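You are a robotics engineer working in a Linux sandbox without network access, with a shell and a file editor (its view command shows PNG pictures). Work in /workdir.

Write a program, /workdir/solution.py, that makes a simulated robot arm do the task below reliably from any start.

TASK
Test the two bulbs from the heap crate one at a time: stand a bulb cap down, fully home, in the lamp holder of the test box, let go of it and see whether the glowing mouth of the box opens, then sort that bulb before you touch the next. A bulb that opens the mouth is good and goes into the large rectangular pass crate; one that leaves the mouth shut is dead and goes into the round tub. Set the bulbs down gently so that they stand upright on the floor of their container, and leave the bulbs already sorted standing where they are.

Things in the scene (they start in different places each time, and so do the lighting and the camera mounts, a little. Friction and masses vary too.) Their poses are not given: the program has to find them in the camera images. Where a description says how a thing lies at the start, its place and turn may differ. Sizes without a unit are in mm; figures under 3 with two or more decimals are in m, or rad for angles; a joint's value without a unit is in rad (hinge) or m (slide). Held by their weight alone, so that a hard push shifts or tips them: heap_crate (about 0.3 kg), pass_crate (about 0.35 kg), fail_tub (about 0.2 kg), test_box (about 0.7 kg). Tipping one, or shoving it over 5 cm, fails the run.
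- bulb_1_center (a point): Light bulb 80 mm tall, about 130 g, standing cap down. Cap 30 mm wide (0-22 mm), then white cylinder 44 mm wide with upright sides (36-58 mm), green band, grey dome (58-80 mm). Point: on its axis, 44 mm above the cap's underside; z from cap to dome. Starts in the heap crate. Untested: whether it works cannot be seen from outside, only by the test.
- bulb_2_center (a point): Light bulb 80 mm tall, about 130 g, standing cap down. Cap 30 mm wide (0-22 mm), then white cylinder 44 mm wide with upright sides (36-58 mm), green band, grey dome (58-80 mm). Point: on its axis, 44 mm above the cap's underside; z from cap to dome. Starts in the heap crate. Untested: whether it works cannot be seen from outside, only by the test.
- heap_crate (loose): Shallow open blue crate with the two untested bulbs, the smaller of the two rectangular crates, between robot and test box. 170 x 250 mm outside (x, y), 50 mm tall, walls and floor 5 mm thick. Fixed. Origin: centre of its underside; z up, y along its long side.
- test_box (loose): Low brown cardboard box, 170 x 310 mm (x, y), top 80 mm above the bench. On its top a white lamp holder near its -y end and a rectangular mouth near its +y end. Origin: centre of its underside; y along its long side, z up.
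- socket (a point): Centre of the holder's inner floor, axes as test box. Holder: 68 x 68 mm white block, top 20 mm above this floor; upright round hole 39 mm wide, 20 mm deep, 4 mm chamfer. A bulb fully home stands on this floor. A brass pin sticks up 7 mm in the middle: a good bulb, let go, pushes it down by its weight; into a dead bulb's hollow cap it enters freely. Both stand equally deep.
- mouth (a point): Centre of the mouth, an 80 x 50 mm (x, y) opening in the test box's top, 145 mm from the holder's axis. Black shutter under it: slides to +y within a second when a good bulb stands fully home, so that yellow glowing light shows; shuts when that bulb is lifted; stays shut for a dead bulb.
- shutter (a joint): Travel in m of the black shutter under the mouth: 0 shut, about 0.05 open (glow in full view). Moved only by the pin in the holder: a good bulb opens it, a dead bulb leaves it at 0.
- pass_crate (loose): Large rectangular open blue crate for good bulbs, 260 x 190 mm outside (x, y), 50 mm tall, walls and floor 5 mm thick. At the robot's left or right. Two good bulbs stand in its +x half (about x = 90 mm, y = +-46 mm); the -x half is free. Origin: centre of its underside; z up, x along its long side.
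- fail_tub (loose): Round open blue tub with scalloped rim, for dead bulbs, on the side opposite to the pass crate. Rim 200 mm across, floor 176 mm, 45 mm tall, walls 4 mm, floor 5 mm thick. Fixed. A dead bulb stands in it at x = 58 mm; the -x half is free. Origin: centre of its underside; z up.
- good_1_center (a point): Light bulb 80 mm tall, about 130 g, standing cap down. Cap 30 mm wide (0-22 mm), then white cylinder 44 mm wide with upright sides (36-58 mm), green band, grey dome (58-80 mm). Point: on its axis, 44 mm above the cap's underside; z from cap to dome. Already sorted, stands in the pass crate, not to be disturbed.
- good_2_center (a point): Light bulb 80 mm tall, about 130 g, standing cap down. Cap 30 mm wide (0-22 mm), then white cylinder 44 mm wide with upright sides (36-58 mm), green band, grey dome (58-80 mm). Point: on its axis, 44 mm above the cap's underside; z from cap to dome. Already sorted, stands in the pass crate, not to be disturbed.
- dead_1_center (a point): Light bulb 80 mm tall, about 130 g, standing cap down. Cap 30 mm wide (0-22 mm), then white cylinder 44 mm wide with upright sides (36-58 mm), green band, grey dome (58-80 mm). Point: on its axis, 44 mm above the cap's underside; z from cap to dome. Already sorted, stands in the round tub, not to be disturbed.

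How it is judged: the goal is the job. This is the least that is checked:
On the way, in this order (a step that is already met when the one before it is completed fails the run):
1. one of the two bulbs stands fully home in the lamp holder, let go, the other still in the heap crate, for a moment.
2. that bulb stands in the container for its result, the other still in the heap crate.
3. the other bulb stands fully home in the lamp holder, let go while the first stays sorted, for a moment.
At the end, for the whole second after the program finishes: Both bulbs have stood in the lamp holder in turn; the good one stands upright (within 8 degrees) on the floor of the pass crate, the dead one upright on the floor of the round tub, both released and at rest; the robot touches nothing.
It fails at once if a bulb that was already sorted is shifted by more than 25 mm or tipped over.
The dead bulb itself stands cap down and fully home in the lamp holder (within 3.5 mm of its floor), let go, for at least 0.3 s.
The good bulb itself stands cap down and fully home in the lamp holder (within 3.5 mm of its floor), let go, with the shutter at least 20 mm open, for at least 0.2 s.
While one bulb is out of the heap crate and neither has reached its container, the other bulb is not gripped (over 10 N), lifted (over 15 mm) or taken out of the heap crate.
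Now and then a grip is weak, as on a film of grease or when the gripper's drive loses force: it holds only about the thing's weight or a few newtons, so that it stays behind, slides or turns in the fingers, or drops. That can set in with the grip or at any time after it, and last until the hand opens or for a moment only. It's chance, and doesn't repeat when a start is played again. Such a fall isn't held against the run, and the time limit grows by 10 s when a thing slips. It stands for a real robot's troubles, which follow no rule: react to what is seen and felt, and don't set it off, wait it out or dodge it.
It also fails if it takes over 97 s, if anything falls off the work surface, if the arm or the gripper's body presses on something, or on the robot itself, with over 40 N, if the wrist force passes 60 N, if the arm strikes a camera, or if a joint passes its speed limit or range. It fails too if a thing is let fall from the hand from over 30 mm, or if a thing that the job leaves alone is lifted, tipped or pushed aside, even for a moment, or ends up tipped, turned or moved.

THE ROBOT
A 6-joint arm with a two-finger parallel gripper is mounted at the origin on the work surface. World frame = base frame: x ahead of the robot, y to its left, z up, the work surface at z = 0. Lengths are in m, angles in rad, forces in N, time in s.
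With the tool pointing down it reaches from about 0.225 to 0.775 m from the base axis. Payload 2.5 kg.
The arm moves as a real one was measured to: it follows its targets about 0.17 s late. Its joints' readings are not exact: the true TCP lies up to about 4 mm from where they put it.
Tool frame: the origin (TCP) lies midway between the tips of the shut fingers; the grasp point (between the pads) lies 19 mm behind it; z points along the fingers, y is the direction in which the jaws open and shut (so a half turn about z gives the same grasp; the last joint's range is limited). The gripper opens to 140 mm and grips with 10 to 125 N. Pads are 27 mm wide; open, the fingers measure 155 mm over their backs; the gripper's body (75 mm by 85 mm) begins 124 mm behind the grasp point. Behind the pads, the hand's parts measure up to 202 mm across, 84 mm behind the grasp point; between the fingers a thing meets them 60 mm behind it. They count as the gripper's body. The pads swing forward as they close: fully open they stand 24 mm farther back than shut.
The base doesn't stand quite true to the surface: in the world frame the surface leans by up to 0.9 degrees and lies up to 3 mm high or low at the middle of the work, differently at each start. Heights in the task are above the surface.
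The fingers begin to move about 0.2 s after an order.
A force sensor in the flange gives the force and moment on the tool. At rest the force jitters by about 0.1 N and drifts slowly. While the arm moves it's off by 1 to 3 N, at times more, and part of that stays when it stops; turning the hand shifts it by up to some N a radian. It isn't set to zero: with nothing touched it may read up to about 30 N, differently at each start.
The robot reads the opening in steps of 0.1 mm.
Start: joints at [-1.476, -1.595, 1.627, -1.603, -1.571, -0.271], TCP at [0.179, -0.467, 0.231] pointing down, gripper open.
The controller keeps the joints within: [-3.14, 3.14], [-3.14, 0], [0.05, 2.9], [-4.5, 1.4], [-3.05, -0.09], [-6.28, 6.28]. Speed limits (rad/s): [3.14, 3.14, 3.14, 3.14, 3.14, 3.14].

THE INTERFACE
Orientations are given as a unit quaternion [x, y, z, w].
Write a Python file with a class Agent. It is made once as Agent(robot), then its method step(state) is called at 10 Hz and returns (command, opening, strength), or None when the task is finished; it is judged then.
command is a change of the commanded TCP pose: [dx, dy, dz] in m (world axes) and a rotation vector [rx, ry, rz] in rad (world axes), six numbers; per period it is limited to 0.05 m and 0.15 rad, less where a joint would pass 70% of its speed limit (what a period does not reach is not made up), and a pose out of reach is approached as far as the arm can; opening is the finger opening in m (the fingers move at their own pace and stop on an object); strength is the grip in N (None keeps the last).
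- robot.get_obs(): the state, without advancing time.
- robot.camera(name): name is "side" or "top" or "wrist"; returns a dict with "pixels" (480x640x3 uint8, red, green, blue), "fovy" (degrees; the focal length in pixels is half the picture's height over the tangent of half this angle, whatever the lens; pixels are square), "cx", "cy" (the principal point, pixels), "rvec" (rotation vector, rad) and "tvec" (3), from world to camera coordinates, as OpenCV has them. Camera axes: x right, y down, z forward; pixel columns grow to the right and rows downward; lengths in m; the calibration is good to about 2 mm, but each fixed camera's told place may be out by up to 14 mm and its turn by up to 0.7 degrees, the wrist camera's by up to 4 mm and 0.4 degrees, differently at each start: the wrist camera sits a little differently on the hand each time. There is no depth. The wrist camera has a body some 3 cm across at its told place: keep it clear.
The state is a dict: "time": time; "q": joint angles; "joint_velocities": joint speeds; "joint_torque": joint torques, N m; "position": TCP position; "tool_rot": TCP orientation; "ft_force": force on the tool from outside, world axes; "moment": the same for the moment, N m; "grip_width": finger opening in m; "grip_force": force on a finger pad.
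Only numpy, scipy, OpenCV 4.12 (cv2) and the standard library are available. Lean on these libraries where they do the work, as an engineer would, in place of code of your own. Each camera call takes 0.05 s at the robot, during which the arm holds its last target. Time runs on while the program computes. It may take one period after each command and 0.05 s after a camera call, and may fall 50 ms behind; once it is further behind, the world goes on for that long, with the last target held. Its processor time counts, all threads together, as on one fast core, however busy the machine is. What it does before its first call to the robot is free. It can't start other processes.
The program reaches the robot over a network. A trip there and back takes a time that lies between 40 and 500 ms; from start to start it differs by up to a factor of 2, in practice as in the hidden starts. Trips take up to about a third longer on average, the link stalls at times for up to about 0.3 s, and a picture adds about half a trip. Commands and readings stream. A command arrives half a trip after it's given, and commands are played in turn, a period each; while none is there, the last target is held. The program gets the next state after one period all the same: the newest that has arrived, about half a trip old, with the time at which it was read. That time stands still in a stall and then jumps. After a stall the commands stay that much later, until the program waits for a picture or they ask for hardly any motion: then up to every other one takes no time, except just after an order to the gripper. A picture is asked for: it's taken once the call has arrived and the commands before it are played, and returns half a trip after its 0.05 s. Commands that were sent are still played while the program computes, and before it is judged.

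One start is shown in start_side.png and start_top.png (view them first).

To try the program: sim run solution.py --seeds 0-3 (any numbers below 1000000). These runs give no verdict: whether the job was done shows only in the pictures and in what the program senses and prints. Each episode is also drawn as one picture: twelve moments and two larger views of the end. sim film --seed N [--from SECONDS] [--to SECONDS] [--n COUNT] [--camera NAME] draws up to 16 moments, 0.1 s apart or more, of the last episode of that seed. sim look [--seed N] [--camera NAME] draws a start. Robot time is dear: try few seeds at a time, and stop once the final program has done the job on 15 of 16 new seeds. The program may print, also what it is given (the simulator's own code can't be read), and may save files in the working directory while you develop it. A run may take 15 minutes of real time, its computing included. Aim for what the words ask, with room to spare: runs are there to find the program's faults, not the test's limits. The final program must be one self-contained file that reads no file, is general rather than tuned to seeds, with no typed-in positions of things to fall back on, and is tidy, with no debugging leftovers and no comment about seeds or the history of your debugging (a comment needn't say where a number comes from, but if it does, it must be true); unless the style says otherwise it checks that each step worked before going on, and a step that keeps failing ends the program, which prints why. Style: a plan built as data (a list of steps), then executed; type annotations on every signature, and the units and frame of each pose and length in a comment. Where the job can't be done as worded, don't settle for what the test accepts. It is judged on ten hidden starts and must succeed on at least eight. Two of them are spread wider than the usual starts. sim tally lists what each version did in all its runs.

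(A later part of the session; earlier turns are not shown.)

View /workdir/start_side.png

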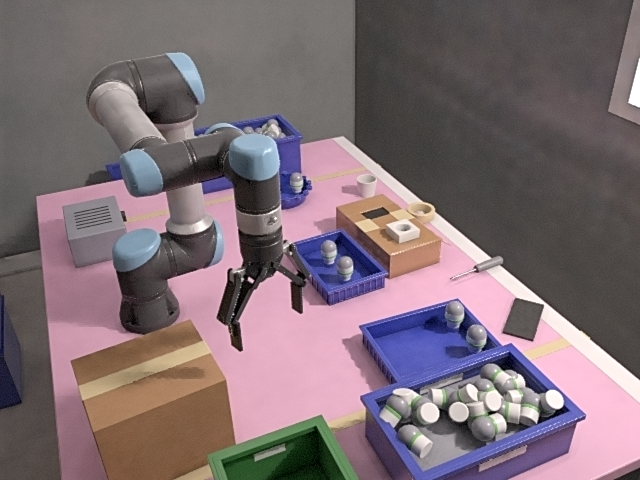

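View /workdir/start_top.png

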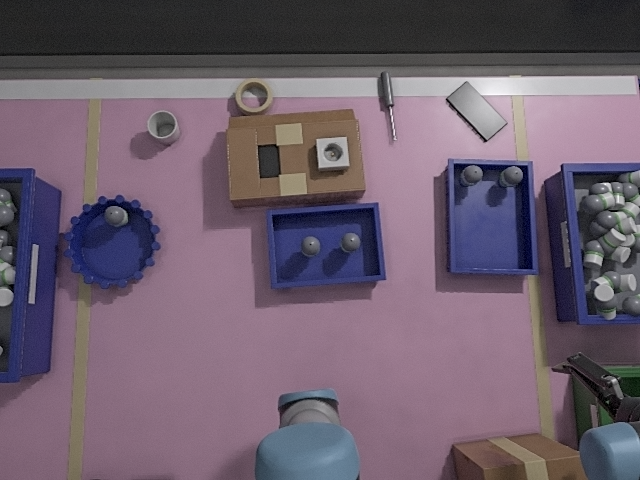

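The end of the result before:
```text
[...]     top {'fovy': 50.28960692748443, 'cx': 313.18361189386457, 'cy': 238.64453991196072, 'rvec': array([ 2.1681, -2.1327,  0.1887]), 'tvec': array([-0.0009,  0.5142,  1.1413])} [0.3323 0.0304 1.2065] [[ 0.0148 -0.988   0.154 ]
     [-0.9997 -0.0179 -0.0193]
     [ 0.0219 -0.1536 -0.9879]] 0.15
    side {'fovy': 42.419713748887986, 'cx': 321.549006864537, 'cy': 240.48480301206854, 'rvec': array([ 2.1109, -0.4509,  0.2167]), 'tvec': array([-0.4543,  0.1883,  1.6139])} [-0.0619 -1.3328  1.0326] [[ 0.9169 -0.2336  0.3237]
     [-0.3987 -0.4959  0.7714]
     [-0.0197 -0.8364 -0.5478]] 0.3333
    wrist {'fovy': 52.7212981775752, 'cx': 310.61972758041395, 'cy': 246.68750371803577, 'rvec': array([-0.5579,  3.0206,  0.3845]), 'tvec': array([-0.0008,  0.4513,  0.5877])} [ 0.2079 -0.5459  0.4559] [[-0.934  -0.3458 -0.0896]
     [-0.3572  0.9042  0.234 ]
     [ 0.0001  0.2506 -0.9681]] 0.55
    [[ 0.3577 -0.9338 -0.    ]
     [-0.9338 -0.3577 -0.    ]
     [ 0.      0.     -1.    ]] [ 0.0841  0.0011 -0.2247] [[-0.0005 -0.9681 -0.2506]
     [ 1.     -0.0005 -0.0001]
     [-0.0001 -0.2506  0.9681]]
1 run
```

```bash
cd /workdir; cat > t0.py <<'E'
import pickle,numpy as np,cv2
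d=pickle.load(open('d/p0.pkl','rb'));c=d['top']
R=cv2.Rodrigues(c['rvec'])[0];p=-R.T@c['tvec'];f=240/np.tan(np.radians(c['fovy']/2))
for n,u,v,z in [('b1',283,285,.07),('b2',313,273,.07),('sock',333,165,.1),('tub',121,274,.045),('pass',432,248,.05),('mouth',270,158,.08),('binR',560,250,.15),('binL',35,250,.15)]:
    r=R.T@[(u-c['cx'])/f,(v-c['cy'])/f,1];print(n,(p+r*(z-p[2])/r[2]).round(3))
cv2.imwrite('m.png',cv2.resize(c['pixels'][60:360,40:560,::-1],None,fx=3,fy=3,interpolation=cv2.INTER_CUBIC))
E
python3 t0.py
```

View /workdir/m.png

```text
b1 [0.404 0.073 0.07 ]
b2 [0.432 0.007 0.07 ]
sock [ 0.673 -0.033  0.1  ]
tub [0.425 0.44  0.045]
pass [ 0.496 -0.265  0.05 ]
mouth [0.692 0.11  0.08 ]
binR [ 0.482 -0.511  0.15 ]
binL [0.463 0.582 0.15 ]
```

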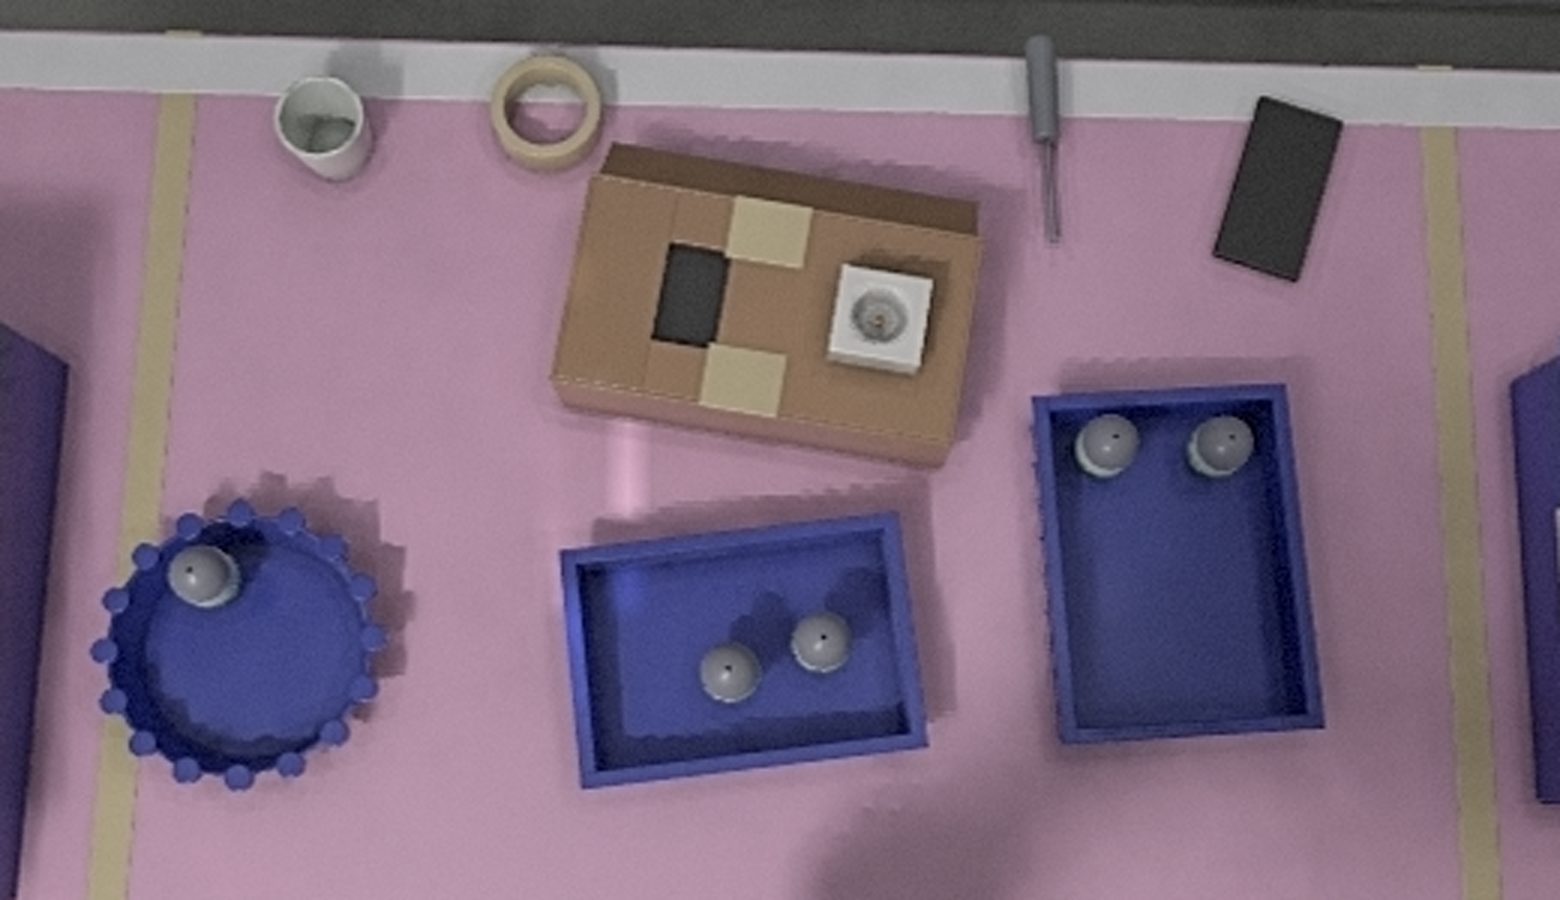

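```bash
cd /workdir; cat > pbase.py <<'E'
import numpy as np, pickle, time
from scipy.spatial.transform import Rotation as R
np.set_printoptions(precision=4,suppress=True)
def down(yaw): return R.from_euler('z',yaw)*R.from_euler('x',np.pi)
class Base:
    def __init__(s,robot): s.r=robot; s.g=None; s.o=.14; s.f=20; s.log=[]; s.pics={}
    def step(s,st):
        s.st=st
        if s.g is None:
            s.p=st['position'].copy(); s.R=R.from_quat(st['tool_rot']); s.g=s.run()
        s.log.append((st,s.p.copy()))
        try: c=next(s.g)
        except StopIteration:
            pickle.dump((s.pics,s.log),open(s.out,'wb')); return None
        return c,s.o,s.f
    def move(s,p,Rn=None,v=.3):
        Rn=Rn if Rn is not None else s.R; dp=np.array(p)-s.p; dr=(Rn*s.R.inv()).as_rotvec()
        n=int(max(4,np.linalg.norm(dp)/v*10*1.5,np.linalg.norm(dr)/.12*1.5))
        t=np.linspace(0,1,n+1); w=np.diff(3*t*t-2*t**3)
        for k in w:
            s.p=s.p+k*dp
            yield np.r_[dp*k,dr*k]
        s.R=Rn
    def wait(s,n):
        for _ in range(n): yield np.zeros(6)
    def pic(s,key,n='wrist'):
        c=s.r.camera(n); c['st']=s.r.get_obs(); c['cmd']=s.p.copy(); s.pics[key]=c
        Rc=R.from_rotvec(c['rvec']).as_matrix(); p=-Rc.T@c['tvec']
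        print(key,c['st']['time'],s.p,c['st']['position'],s.R.inv().apply(p-s.p),c['st']['grip_width'])
E
cat pbase.py - > probe1.py <<'E'
class Agent(Base):
    out='d/p1.pkl'
    def run(s):
        D=down(-np.pi/2); s.o=.075
        yield from s.move([.418,.12,.2],D); yield from s.wait(4); s.pic('heapA')
        yield from s.move([.404,.073,.13],D); yield from s.wait(4); s.pic('heapB')
        yield from s.move([.404,.02,.13],D); yield from s.wait(4); s.pic('heapC')
        yield from s.move([.5,.02,.2],D)
        yield from s.move([.673,.04,.2],D); yield from s.wait(4); s.pic('sockA')
        yield from s.move([.673,-.033,.2],D); yield from s.wait(4); s.pic('sockB'); s.pic('top','top')
        s.o=.044
        yield from s.move([.673,-.033,.13],D); yield from s.wait(4); s.pic('sockC')
        yield from s.move([.673,-.033,.2],D)
        yield from s.move([.45,-.265,.18],D); yield from s.wait(4); s.pic('pass')
        yield from s.move([.40,.44,.18],D); yield from s.wait(4); s.pic('tub')
E
sim run probe1.py --seeds 1; cat > mont.py <<'E'
import pickle,sys,cv2,numpy as np
def mont(I,cols=3,out='m.png'):
    I=list(I)
    while len(I)%cols: I.append(np.zeros_like(I[0]))
    cv2.imwrite(out,np.vstack([np.hstack(I[i:i+cols]) for i in range(0,len(I),cols)])[:,:,::-1])
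if __name__=='__main__':
    P=pickle.load(open(sys.argv[1],'rb'))[0]
    mont([c['pixels'] for c in P.values()])
E
python3 mont.py d/p1.pkl
```

View /workdir/m.png

```text
seed 1: ran (17.9 s)
  peaks (forces smoothed over 0.04 s; joint_speed as a share of its limit): {'wrist_N': 1.79, 'joint_speed': 0.33}
  printed:
    heapA 3.6583 [0.418 0.12  0.2  ] [0.418 0.12  0.2  ] [ 0.0842  0.0011 -0.2247] 0.07502
    heapB 4.675 [0.404 0.073 0.13 ] [0.404  0.0731 0.1301] [ 0.0839  0.001  -0.225 ] 0.07502
    heapC 5.6833 [0.404 0.02  0.13 ] [0.404  0.0201 0.13  ] [ 0.0839  0.0011 -0.2247] 0.07502
    sockA 7.6 [0.673 0.04  0.2  ] [0.6729 0.04   0.2   ] [ 0.0841  0.0013 -0.2247] 0.07502
    sockB 8.6 [ 0.673 -0.033  0.2  ] [ 0.673  -0.0329  0.2   ] [ 0.0839  0.0011 -0.2247] 0.07502
    top 8.775 [ 0.673 -0.033  0.2  ] [ 0.673 -0.033  0.2  ] [-0.0634  0.3407 -1.0065] 0.07502
    sockC 9.8 [ 0.673 -0.033  0.13 ] [ 0.673  -0.033   0.1301] [ 0.0841  0.0011 -0.225 ] 0.044000000000000004
    pass 12.4 [ 0.45  -0.265  0.18 ] [ 0.45  -0.265  0.18 ] [ 0.084   0.001  -0.2247] 0.044000000000000004
    tub 16.55 [0.4  0.44 0.18] [0.4  0.44 0.18] [ 0.0842  0.0011 -0.2247] 0.044000000000000004
seed 1 drawn, picture: /workdir/pics/film_2_1.png
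1 run
```

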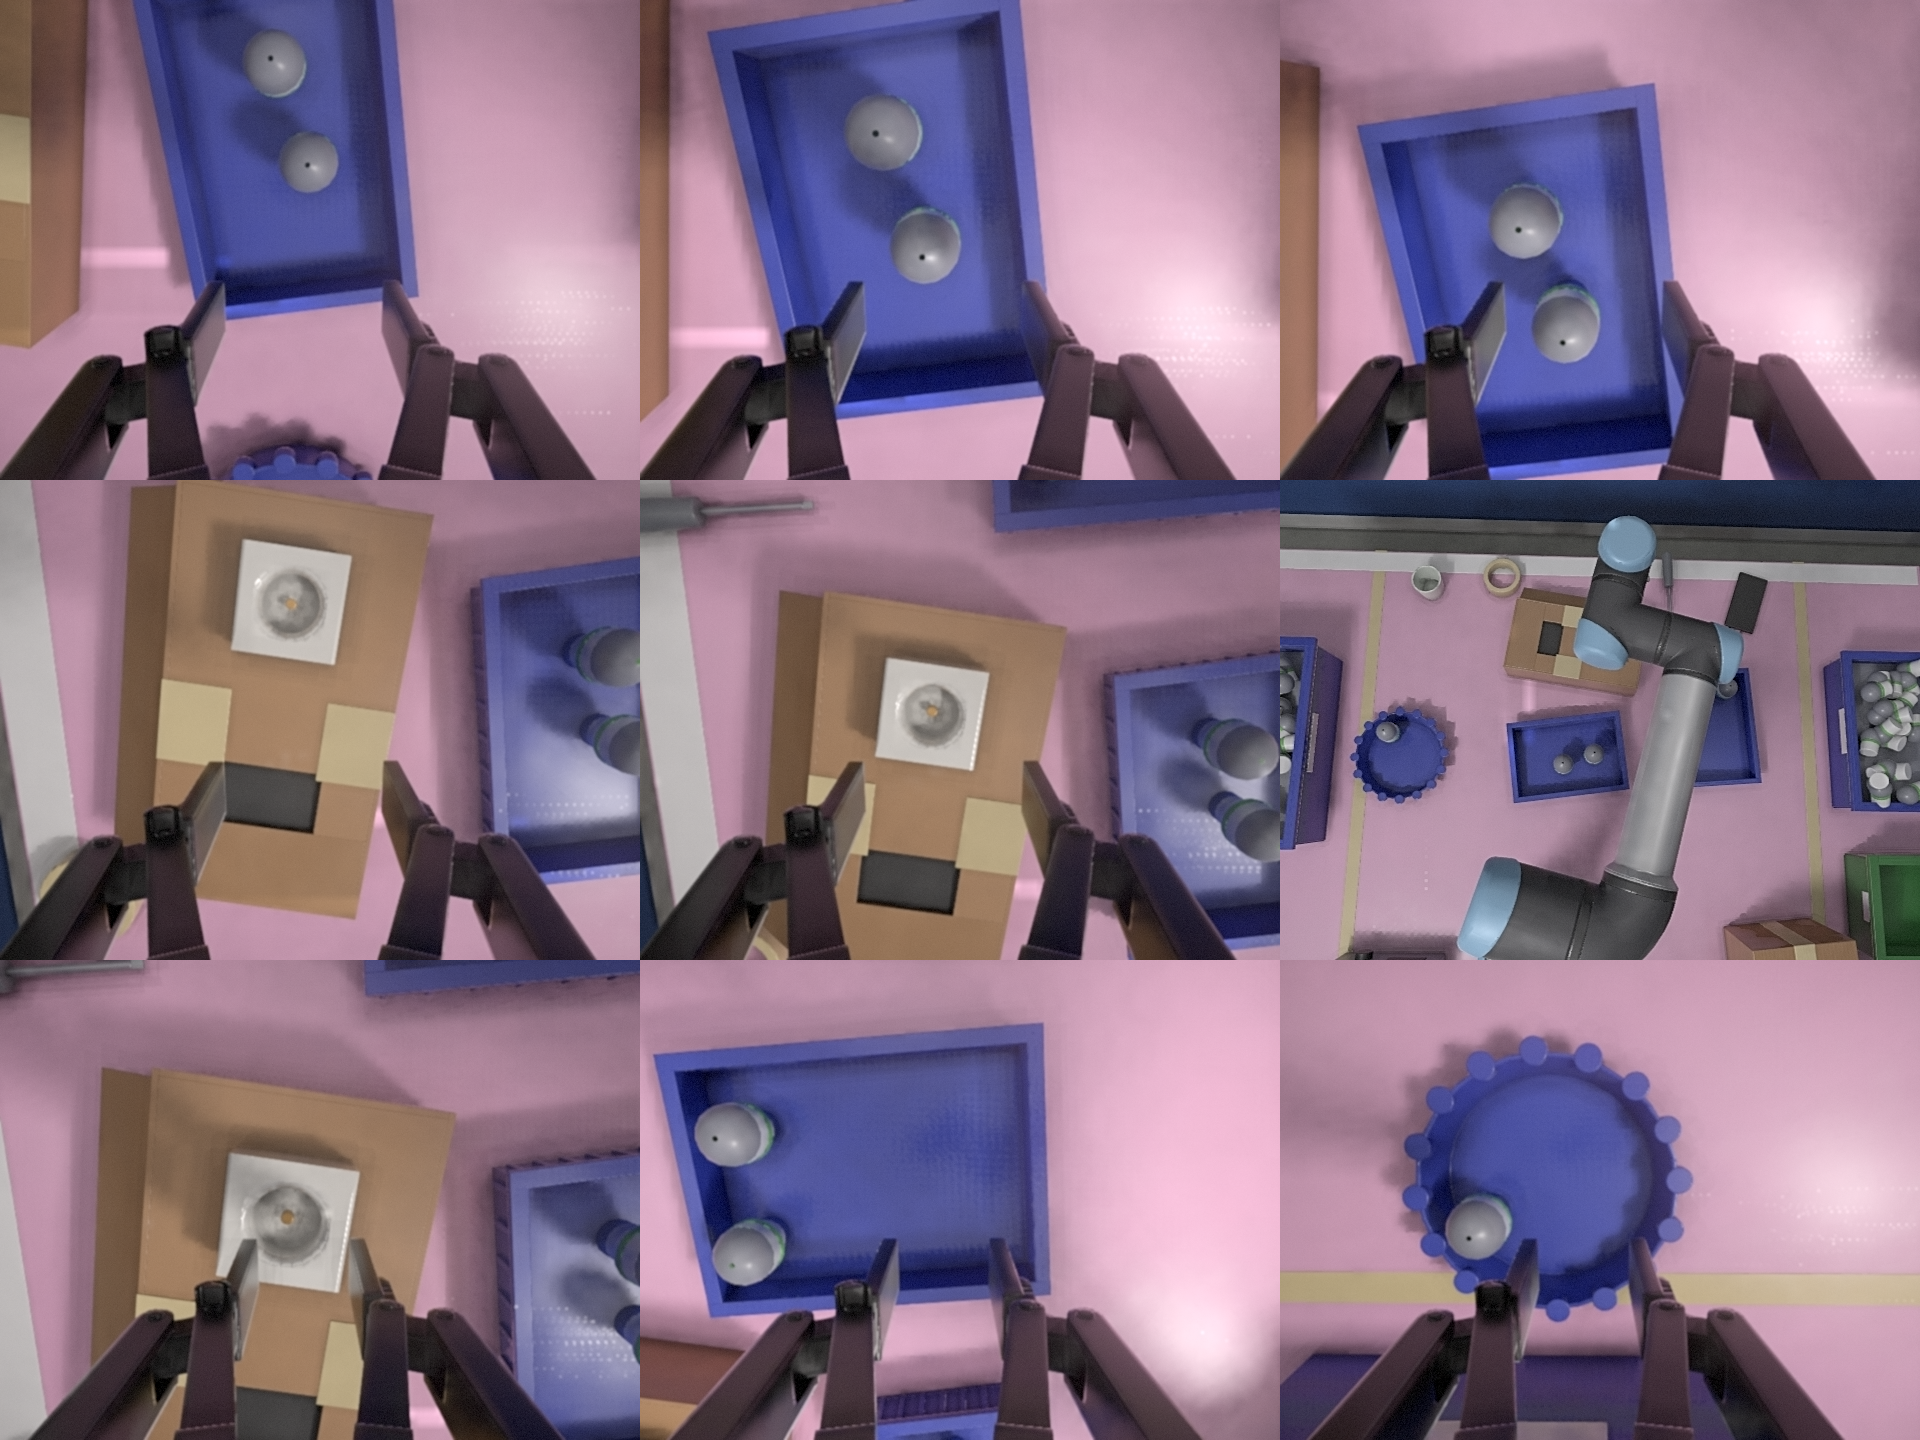

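```bash
cd /workdir; cat > t1.py <<'E'
import pickle,numpy as np,cv2
P,log=pickle.load(open('d/p1.pkl','rb'))
def ray(c,u,v):
    R=cv2.Rodrigues(c['rvec'])[0];p=-R.T@c['tvec'];f=240/np.tan(np.radians(c['fovy']/2))
    r=R.T@[(u-c['cx'])/f,(v-c['cy'])/f,1];return p,r/np.linalg.norm(r)
def ref(c,u,v,kind):
    w=c['pixels'][v-9:v+10,u-9:u+10].astype(float)
    s=-w.sum(2) if kind else w[...,0]-w[...,2]
    s=np.clip(s-(np.median(s)+s.max())/2,0,None); y,x=np.mgrid[-9:10,-9:10]
    return u+(s*x).sum()/s.sum(),v+(s*y).sum()/s.sum()
def tri(obs,kind):
    L=[ray(P[k],*ref(P[k],u,v,kind)) for k,u,v in obs]
    A=[np.eye(3)-np.outer(r,r) for p,r in L]
    x=np.linalg.solve(sum(A),sum(a@l[0] for a,l in zip(A,L)));print(x.round(4),[round(1e3*np.linalg.norm(a@(x-l[0])),2) for a,l in zip(A,L)])
for o,k in [([('heapA',307,165),('heapB',282,257),('heapC',283,342)],1),([('heapA',270,58),('heapB',235,133),('heapC',238,230)],1),([('sockA',290,124),('sockB',292,232),('sockC',287,258)],0)]:
    tri(o,k);tri(o[:2],k);tri(o[1:],k);tri(o[::2],k)
from scipy.spatial.transform import Rotation as Ro
c=P['heapA'];Rt=Ro.from_quat(c['st']['tool_rot'])
for u,v in [(224,282),(383,281)]:
    p,r=ray(c,u,v);p=Rt.inv().apply(p-c['st']['position']);r=Rt.inv().apply(r);print(p+r*(0.0135-p[0])/r[0], p+r*(-.005-p[2])/r[2])
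for st,p in log[:60]: print(round(st['time'],3),p.round(4),st['position'].round(4),st['ft_force'].round(2),round(st['grip_width'],4))
E
python3 t1.py
```

```text
[0.4197 0.0645 0.0874] [np.float64(0.34), np.float64(0.22), np.float64(0.35)]
[0.4195 0.0647 0.086 ] [np.float64(0.18), np.float64(0.18)]
[0.4197 0.0639 0.0889] [np.float64(0.19), np.float64(0.19)]
[0.4197 0.0646 0.0874] [np.float64(0.33), np.float64(0.33)]
[ 0.4437 -0.0046  0.0867] [np.float64(0.39), np.float64(0.17), np.float64(0.38)]
[ 0.4436 -0.0047  0.0856] [np.float64(0.22), np.float64(0.22)]
[ 0.4437 -0.0048  0.0875] [np.float64(0.2), np.float64(0.2)]
[ 0.4437 -0.0046  0.0866] [np.float64(0.38), np.float64(0.38)]
[ 0.685  -0.0426  0.0927] [np.float64(0.22), np.float64(0.31), np.float64(0.21)]
[ 0.6849 -0.0427  0.0941] [np.float64(0.2), np.float64(0.2)]
[ 0.6855 -0.0405  0.0844] [np.float64(0.03), np.float64(0.03)]
[ 0.685  -0.0427  0.0921] [np.float64(0.13), np.float64(0.13)]
[ 0.0135     -0.03826366 -0.01569263] [ 0.00988566 -0.0402779  -0.005     ]
[ 0.0135      0.03417209 -0.01437275] [ 0.01035169  0.03564529 -0.005     ]
0.0 [ 0.1789 -0.4669  0.2312] [ 0.1789 -0.4669  0.2312] [ 0.67 -5.79 -2.43] 0.14
0.058 [ 0.1796 -0.4651  0.2311] [ 0.1789 -0.4669  0.2312] [ 0.97 -5.79 -2.28] 0.14
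0.158 [ 0.1817 -0.4599  0.2308] [ 0.1789 -0.4667  0.2312] [ 0.45 -5.48 -2.26] 0.14
0.258 [ 0.1851 -0.4515  0.2304] [ 0.1795 -0.4653  0.2311] [ 0.28 -5.87 -2.87] 0.1391
0.342 [ 0.1898 -0.4401  0.2298] [ 0.1808 -0.4622  0.2308] [ 0.76 -6.3  -2.22] 0.1198
0.442 [ 0.1955 -0.426   0.229 ] [ 0.1834 -0.4558  0.2306] [-0.02 -6.5  -2.9 ] 0.0947
0.55 [ 0.2023 -0.4095  0.2281] [ 0.1876 -0.4455  0.23  ] [ 0.69 -5.86 -1.77] 0.0751
0.633 [ 0.2099 -0.3907  0.2271] [ 0.1919 -0.4353  0.2296] [ 0.16 -5.79 -3.13] 0.075
0.75 [ 0.2184 -0.3698  0.226 ] [ 0.199  -0.418   0.2287] [ 0.45 -5.38 -4.22] 0.075
0.858 [ 0.2276 -0.3472  0.2248] [ 0.2066 -0.3996  0.2278] [-0.61 -6.26 -3.04] 0.075
0.95 [ 0.2375 -0.3231  0.2236] [ 0.2138 -0.3823  0.2269] [ 0.35 -5.95 -2.48] 0.075
1.058 [ 0.2478 -0.2977  0.2222] [ 0.2232 -0.3594  0.2257] [-0.52 -7.1  -2.11] 0.075
1.142 [ 0.2586 -0.2712  0.2208] [ 0.2312 -0.3403  0.2247] [-0.96 -6.17 -3.36] 0.075
1.258 [ 0.2697 -0.2438  0.2193] [ 0.243  -0.3118  0.2232] [ 0.5  -5.35 -2.67] 0.075
1.325 [ 0.2811 -0.2159  0.2179] [ 0.25   -0.2947  0.2223] [ 0.62 -5.95 -1.83] 0.075
1.458 [ 0.2926 -0.1877  0.2164] [ 0.2646 -0.2593  0.2204] [ 0.58 -4.85 -3.33] 0.075
1.558 [ 0.3042 -0.1593  0.2148] [ 0.276  -0.2318  0.2189] [-0.21 -5.92 -2.14] 0.075
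1.658 [ 0.3157 -0.131   0.2133] [ 0.2871 -0.2046  0.2174] [-0.1  -5.14 -3.66] 0.075
1.758 [ 0.3271 -0.1031  0.2119] [ 0.2982 -0.1775  0.2159] [-1.07 -6.71 -2.49] 0.075
1.858 [ 0.3382 -0.0758  0.2104] [ 0.3096 -0.1498  0.2144] [-0.35 -5.53 -0.05] 0.075
1.958 [ 0.349  -0.0493  0.209 ] [ 0.3209 -0.1219  0.2129] [ 0.   -6.16 -2.57] 0.075
2.058 [ 0.3594 -0.0238  0.2076] [ 0.3321 -0.0945  0.2114] [-1.11 -6.25 -2.79] 0.075
2.15 [3.692e-01 3.000e-04 2.064e-01] [ 0.3421 -0.0698  0.2101] [ 0.09 -4.6  -3.06] 0.075
2.258 [0.3784 0.0229 0.2052] [ 0.3535 -0.0416  0.2087] [ 1.15 -4.89 -2.52] 0.075
2.358 [0.3869 0.0437 0.2041] [ 0.3635 -0.0167  0.2074] [-0.08 -6.08 -1.84] 0.075
2.45 [0.3946 0.0626 0.2031] [0.3722 0.0049 0.2062] [-0.09 -6.79 -2.43] 0.075
2.558 [0.4013 0.0791 0.2022] [0.3817 0.0287 0.205 ] [-0.01 -5.   -3.27] 0.075
2.658 [0.4071 0.0932 0.2014] [0.3898 0.0489 0.2039] [-0.17 -6.4  -1.67] 0.075
2.758 [0.4117 0.1046 0.2008] [0.397  0.0669 0.2029] [-0.7  -6.5  -1.16] 0.075
2.85 [0.4151 0.113  0.2004] [0.4027 0.0814 0.2021] [ 0.27 -6.25 -2.  ] 0.075
2.95 [0.4173 0.1182 0.2001] [0.4081 0.0948 0.2014] [-1.35 -6.24 -2.23] 0.075
3.05 [0.418 0.12  0.2  ] [0.4122 0.1054 0.2008] [-0.04 -6.46 -2.77] 0.075
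3.158 [0.418 0.12  0.2  ] [0.4154 0.1134 0.2003] [ 0.4  -6.32 -2.75] 0.075
3.25 [0.418 0.12  0.2  ] [0.4169 0.1173 0.2001] [ 0.53 -5.62 -3.14] 0.075
3.342 [0.418 0.12  0.2  ] [0.4176 0.1191 0.2   ] [-0.88 -5.95 -2.74] 0.075
3.458 [0.418 0.12  0.2  ] [0.4179 0.1198 0.2   ] [-0.86 -6.6  -1.97] 0.075
3.75 [0.4158 0.1127 0.1891] [0.418 0.12  0.2  ] [-0.23 -6.02 -2.61] 0.075
3.858 [0.411  0.0965 0.165 ] [0.418  0.1195 0.1993] [-0.39 -5.22 -1.49] 0.075
3.967 [0.4062 0.0803 0.1409] [0.4168 0.1145 0.192 ] [-0.27 -4.59 -1.87] 0.075
4.058 [0.404 0.073 0.13 ] [0.4141 0.1043 0.177 ] [ 0.59 -4.72 -1.53] 0.075
4.167 [0.404 0.073 0.13 ] [0.4095 0.0894 0.1546] [-0.91 -6.17 -3.14] 0.075
4.258 [0.404 0.073 0.13 ] [0.4063 0.08   0.1404] [-0.35 -7.66 -3.19] 0.075
4.367 [0.404 0.073 0.13 ] [0.4046 0.075  0.133 ] [-0.64 -6.27 -2.36] 0.075
4.467 [0.404 0.073 0.13 ] [0.4042 0.0736 0.131 ] [-0.61 -6.04 -2.87] 0.075
4.742 [0.404  0.0647 0.13  ] [0.404 0.073 0.13 ] [-0.12 -6.28 -2.46] 0.075
4.875 [0.404  0.0465 0.13  ] [0.404  0.0718 0.13  ] [-0.09 -5.28 -1.82] 0.075
4.975 [0.404  0.0283 0.13  ] [0.4041 0.0658 0.13  ] [-0.49 -5.16 -2.08] 0.075
5.067 [0.404 0.02  0.13 ] [0.4042 0.0541 0.13  ] [-0.81 -5.57 -2.39] 0.075
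5.158 [0.404 0.02  0.13 ] [0.4043 0.0399 0.13  ] [-0.54 -6.9  -1.98] 0.075
5.25 [0.404 0.02  0.13 ] [0.4042 0.0287 0.13  ] [-0.66 -6.04 -3.43] 0.075
5.375 [0.404 0.02  0.13 ] [0.4041 0.0221 0.13  ] [-0.54 -6.24 -2.81] 0.075
5.467 [0.404 0.02  0.13 ] [0.404  0.0207 0.13  ] [-0.69 -5.88 -2.01] 0.075
5.767 [0.414  0.02   0.1373] [0.404 0.02  0.13 ] [-1.03 -5.62 -2.21] 0.075
5.883 [0.4378 0.02   0.1546] [0.405  0.0201 0.1307] [-1.87 -5.5  -3.21] 0.075
5.975 [0.4662 0.02   0.1754] [0.4114 0.0201 0.1355] [-3.98 -6.21 -4.1 ] 0.075
6.083 [0.49   0.02   0.1927] [0.4299 0.0198 0.1493] [-0.61 -6.64 -2.63] 0.075
6.167 [0.5  0.02 0.2 ] [0.4497 0.0197 0.1638] [-0.55 -6.84 -2.56] 0.075
6.25 [0.5074 0.0209 0.2   ] [0.4699 0.0196 0.1785] [ 0.37 -4.92 -0.99] 0.075
6.375 [0.527  0.0231 0.2   ] [0.4911 0.0198 0.1933] [-0.82 -5.71 -1.95] 0.075
6.483 [0.5547 0.0263 0.2   ] [0.5031 0.0205 0.1982] [-0.76 -6.55 -3.03] 0.075
```

```bash
cd /workdir; cat pbase.py - > probe2.py <<'E'
class Agent(Base):
    out='d/p2.pkl'
    def touch(s,zmin,v=.001):
        yield from s.wait(4); f0=s.st['ft_force'].copy()
        while s.p[2]>zmin and s.st['ft_force'][2]-f0[2]<5:
            print(' ',round(s.st['time'],2),round(s.p[2],4),s.st['position'][2].round(4),(s.st['ft_force']-f0).round(1))
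            s.p=s.p-[0,0,v]; yield np.r_[0,0,-v,0,0,0]
        for _ in range(6):
            print(' *',round(s.st['time'],2),round(s.p[2],4),s.st['position'][2].round(4),(s.st['ft_force']-f0).round(1),s.st['grip_width'],s.st['grip_force']); yield np.zeros(6)
    def grip(s,o):
        s.o=o
        for _ in range(8):
            yield np.zeros(6); print(' g',round(s.st['time'],2),round(s.st['grip_width'],4),round(s.st['grip_force'],1),s.st['ft_force'].round(1))
    def run(s):
        D=down(-np.pi/2+.3); s.o=.075; s.f=20
        b=np.array([.4197,.0645]);k=np.array([.685,-.0426])
        yield from s.move([*b,.14],D,.5); yield from s.move([*b,.035],D,.15); yield from s.wait(4); s.pic('pre')
        yield from s.grip(0); s.pic('grip')
        yield from s.move([*b,.17],D); yield from s.wait(4); s.pic('lift')
        yield from s.move([*k,.17],D); yield from s.move([*k,.145],D);yield from s.wait(4); s.pic('over')
        yield from s.move([*k,.125],D,.03)
        yield from s.touch(.105)
        yield from s.grip(.075); s.pic('rel')
        yield from s.move([*k,.2],D); yield from s.wait(4); s.pic('test'); s.pic('top','top')
        yield from s.move([*k,.114],D,.15); yield from s.wait(2); yield from s.grip(0)
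        yield from s.move([*k,.17],D); yield from s.move([.45,.26,.15],D)
        yield from s.grip(.075); yield from s.move([.45,.3,.2],D); yield from s.wait(10); s.pic('drop');s.pic('top2','top'); yield from s.wait(10);s.pic('drop2');s.pic('side','side')
E
sim run probe2.py --seeds 1; python3 mont.py d/p2.pkl
```

View /workdir/m.png

```text
seed 1: ran (22.68 s)
  peaks (forces smoothed over 0.04 s; joint_speed as a share of its limit): {'wrist_N': 24.36, 'joint_speed': 0.45}
  printed:
    pre 3.2583 [0.4197 0.0645 0.035 ] [0.4178 0.0603 0.0358] [ 0.0876  0.0042 -0.2255] 0.07502
     g 3.37 0.075 0.0 [ 0.3 -5.4 -1.5]
     g 3.47 0.075 0.0 [ 0.6 -5.5 -1.8]
     g 3.56 0.075 0.0 [ 0.5 -5.6 -1.8]
     g 3.66 0.0527 0.0 [ 0.3 -5.6 -2.2]
     g 3.75 0.043 19.9 [ 0.2 -5.1  1.1]
     g 3.86 0.043 19.9 [ 0.1 -5.   1.2]
     g 3.97 0.043 19.9 [ 0.3 -5.3  1.3]
     g 4.06 0.043 19.9 [ 0.1 -5.   1.2]
    grip 4.2667 [0.4197 0.0645 0.035 ] [0.4179 0.0602 0.0359] [ 0.0876  0.0041 -0.2256] 0.04301
    lift 5.475 [0.4197 0.0645 0.17  ] [0.4177 0.0603 0.1705] [ 0.0876  0.0042 -0.225 ] 0.0429
    over 7.8917 [ 0.685  -0.0426  0.145 ] [ 0.683  -0.0468  0.1456] [ 0.0876  0.0042 -0.2253] 0.0429
      9.19 0.125 0.1256 [0. 0. 0.]
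      9.29 0.124 0.1256 [-0.4  0.6 -0.1]
      9.38 0.123 0.1255 [-0.2 -0.7  0.2]
      9.49 0.122 0.1249 [ 0.   0.2 -0.2]
      9.57 0.121 0.1243 [ 0.2 -0.1  0.2]
      9.68 0.12 0.1233 [0.2 0.2 0.1]
      9.79 0.119 0.1222 [-0.3 -0.   0.5]
      9.89 0.118 0.1212 [-0.1  0.   0. ]
      9.97 0.117 0.1204 [-0.5  0.2 -0.5]
      10.07 0.116 0.1194 [ 0.1 -0.2  0. ]
      10.19 0.115 0.1182 [0.5 0.4 0.1]
      10.29 0.114 0.1172 [ 0.8 -0.2 -0.1]
     * 10.38 0.113 0.1167 [-1.1  0.3  7.7] 0.0429 20.445187279892707
     * 10.48 0.113 0.1165 [-2.5  0.9 15.4] 0.0429 20.991205122390966
     * 10.57 0.113 0.1163 [-4.   1.1 21.4] 0.0429 21.48034734552752
     * 10.69 0.113 0.1163 [-4.3  1.1 24.1] 0.04301 21.701151478722807
     * 10.78 0.113 0.1162 [-4.4  1.6 24.6] 0.04301 21.749261329267995
     * 10.89 0.113 0.1162 [-4.7  1.4 25. ] 0.04301 21.76876769556941
     g 11.07 0.043 21.8 [-3.9 -4.6 21.8]
     g 11.18 0.043 21.8 [-3.9 -4.6 21.7]
     g 11.28 0.043 21.8 [-3.7 -4.8 21.9]
     g 11.38 0.0591 0.0 [ 1.5 -5.3 -2.2]
     g 11.47 0.0748 0.0 [ 1.1 -6.  -2. ]
     g 11.58 0.075 0.0 [ 1.7 -5.8 -1.8]
     g 11.68 0.075 0.0 [ 1.4 -6.  -2.1]
     g 11.78 0.075 0.0 [ 1.3 -6.  -2.1]
    rel 12.0083 [ 0.685  -0.0426  0.113 ] [ 0.6831 -0.0468  0.1137] [ 0.0876  0.0042 -0.2254] 0.07502
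    test 13.025 [ 0.685  -0.0426  0.2   ] [ 0.6831 -0.0468  0.2006] [ 0.0876  0.0042 -0.2251] 0.07502
    top 13.2167 [ 0.685  -0.0426  0.2   ] [ 0.6831 -0.0468  0.2007] [-0.1739  0.3154 -1.0065] 0.07502
     g 14.32 0.075 0.0 [-0.  -5.7 -2.5]
     g 14.43 0.075 0.0 [ 0.5 -5.7 -2.5]
     g 14.53 0.075 0.0 [-0.2 -5.4 -2.5]
     g 14.62 0.0569 0.0 [ 0.2 -5.5 -2.6]
     g 14.72 0.043 20.3 [ 1.  -5.6  0.1]
     g 14.83 0.043 20.2 [ 0.8 -5.5 -0.3]
     g 14.93 0.0427 19.7 [ 0.2 -5.7 -0.6]
     g 15.03 0.0427 19.7 [ 0.1 -5.3 -0.7]
     g 17.43 0.0428 18.5 [ 0.2 -5.3 -3.8]
     g 17.52 0.0428 18.5 [ 1.  -5.6 -4.2]
     g 17.62 0.0428 18.5 [ 0.3 -5.2 -3.8]
     g 17.73 0.0588 0.0 [ 0.9 -5.4 -2.4]
     g 17.82 0.0748 0.0 [ 0.8 -5.2 -2.6]
     g 17.93 0.075 0.0 [ 0.8 -5.4 -2.4]
     g 18.02 0.075 0.0 [ 1.  -5.3 -2.4]
     g 18.13 0.075 0.0 [ 0.6 -5.1 -2.3]
    drop 19.7583 [0.45 0.3  0.2 ] [0.4481 0.2958 0.2007] [ 0.0876  0.0042 -0.2254] 0.07502
    top2 19.95 [0.45 0.3  0.2 ] [0.4481 0.2958 0.2007] [ 0.2228  0.1921 -1.0065] 0.07502
    drop2 21.15 [0.45 0.3  0.2 ] [0.4481 0.2958 0.2007] [ 0.0876  0.0042 -0.2254] 0.07502
    side 21.325 [0.45 0.3  0.2 ] [0.4481 0.2958 0.2007] [ 1.4086  0.9715 -0.8326] 0.07502
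seed 1 drawn, picture: /workdir/pics/film_3_1.png
1 run
```

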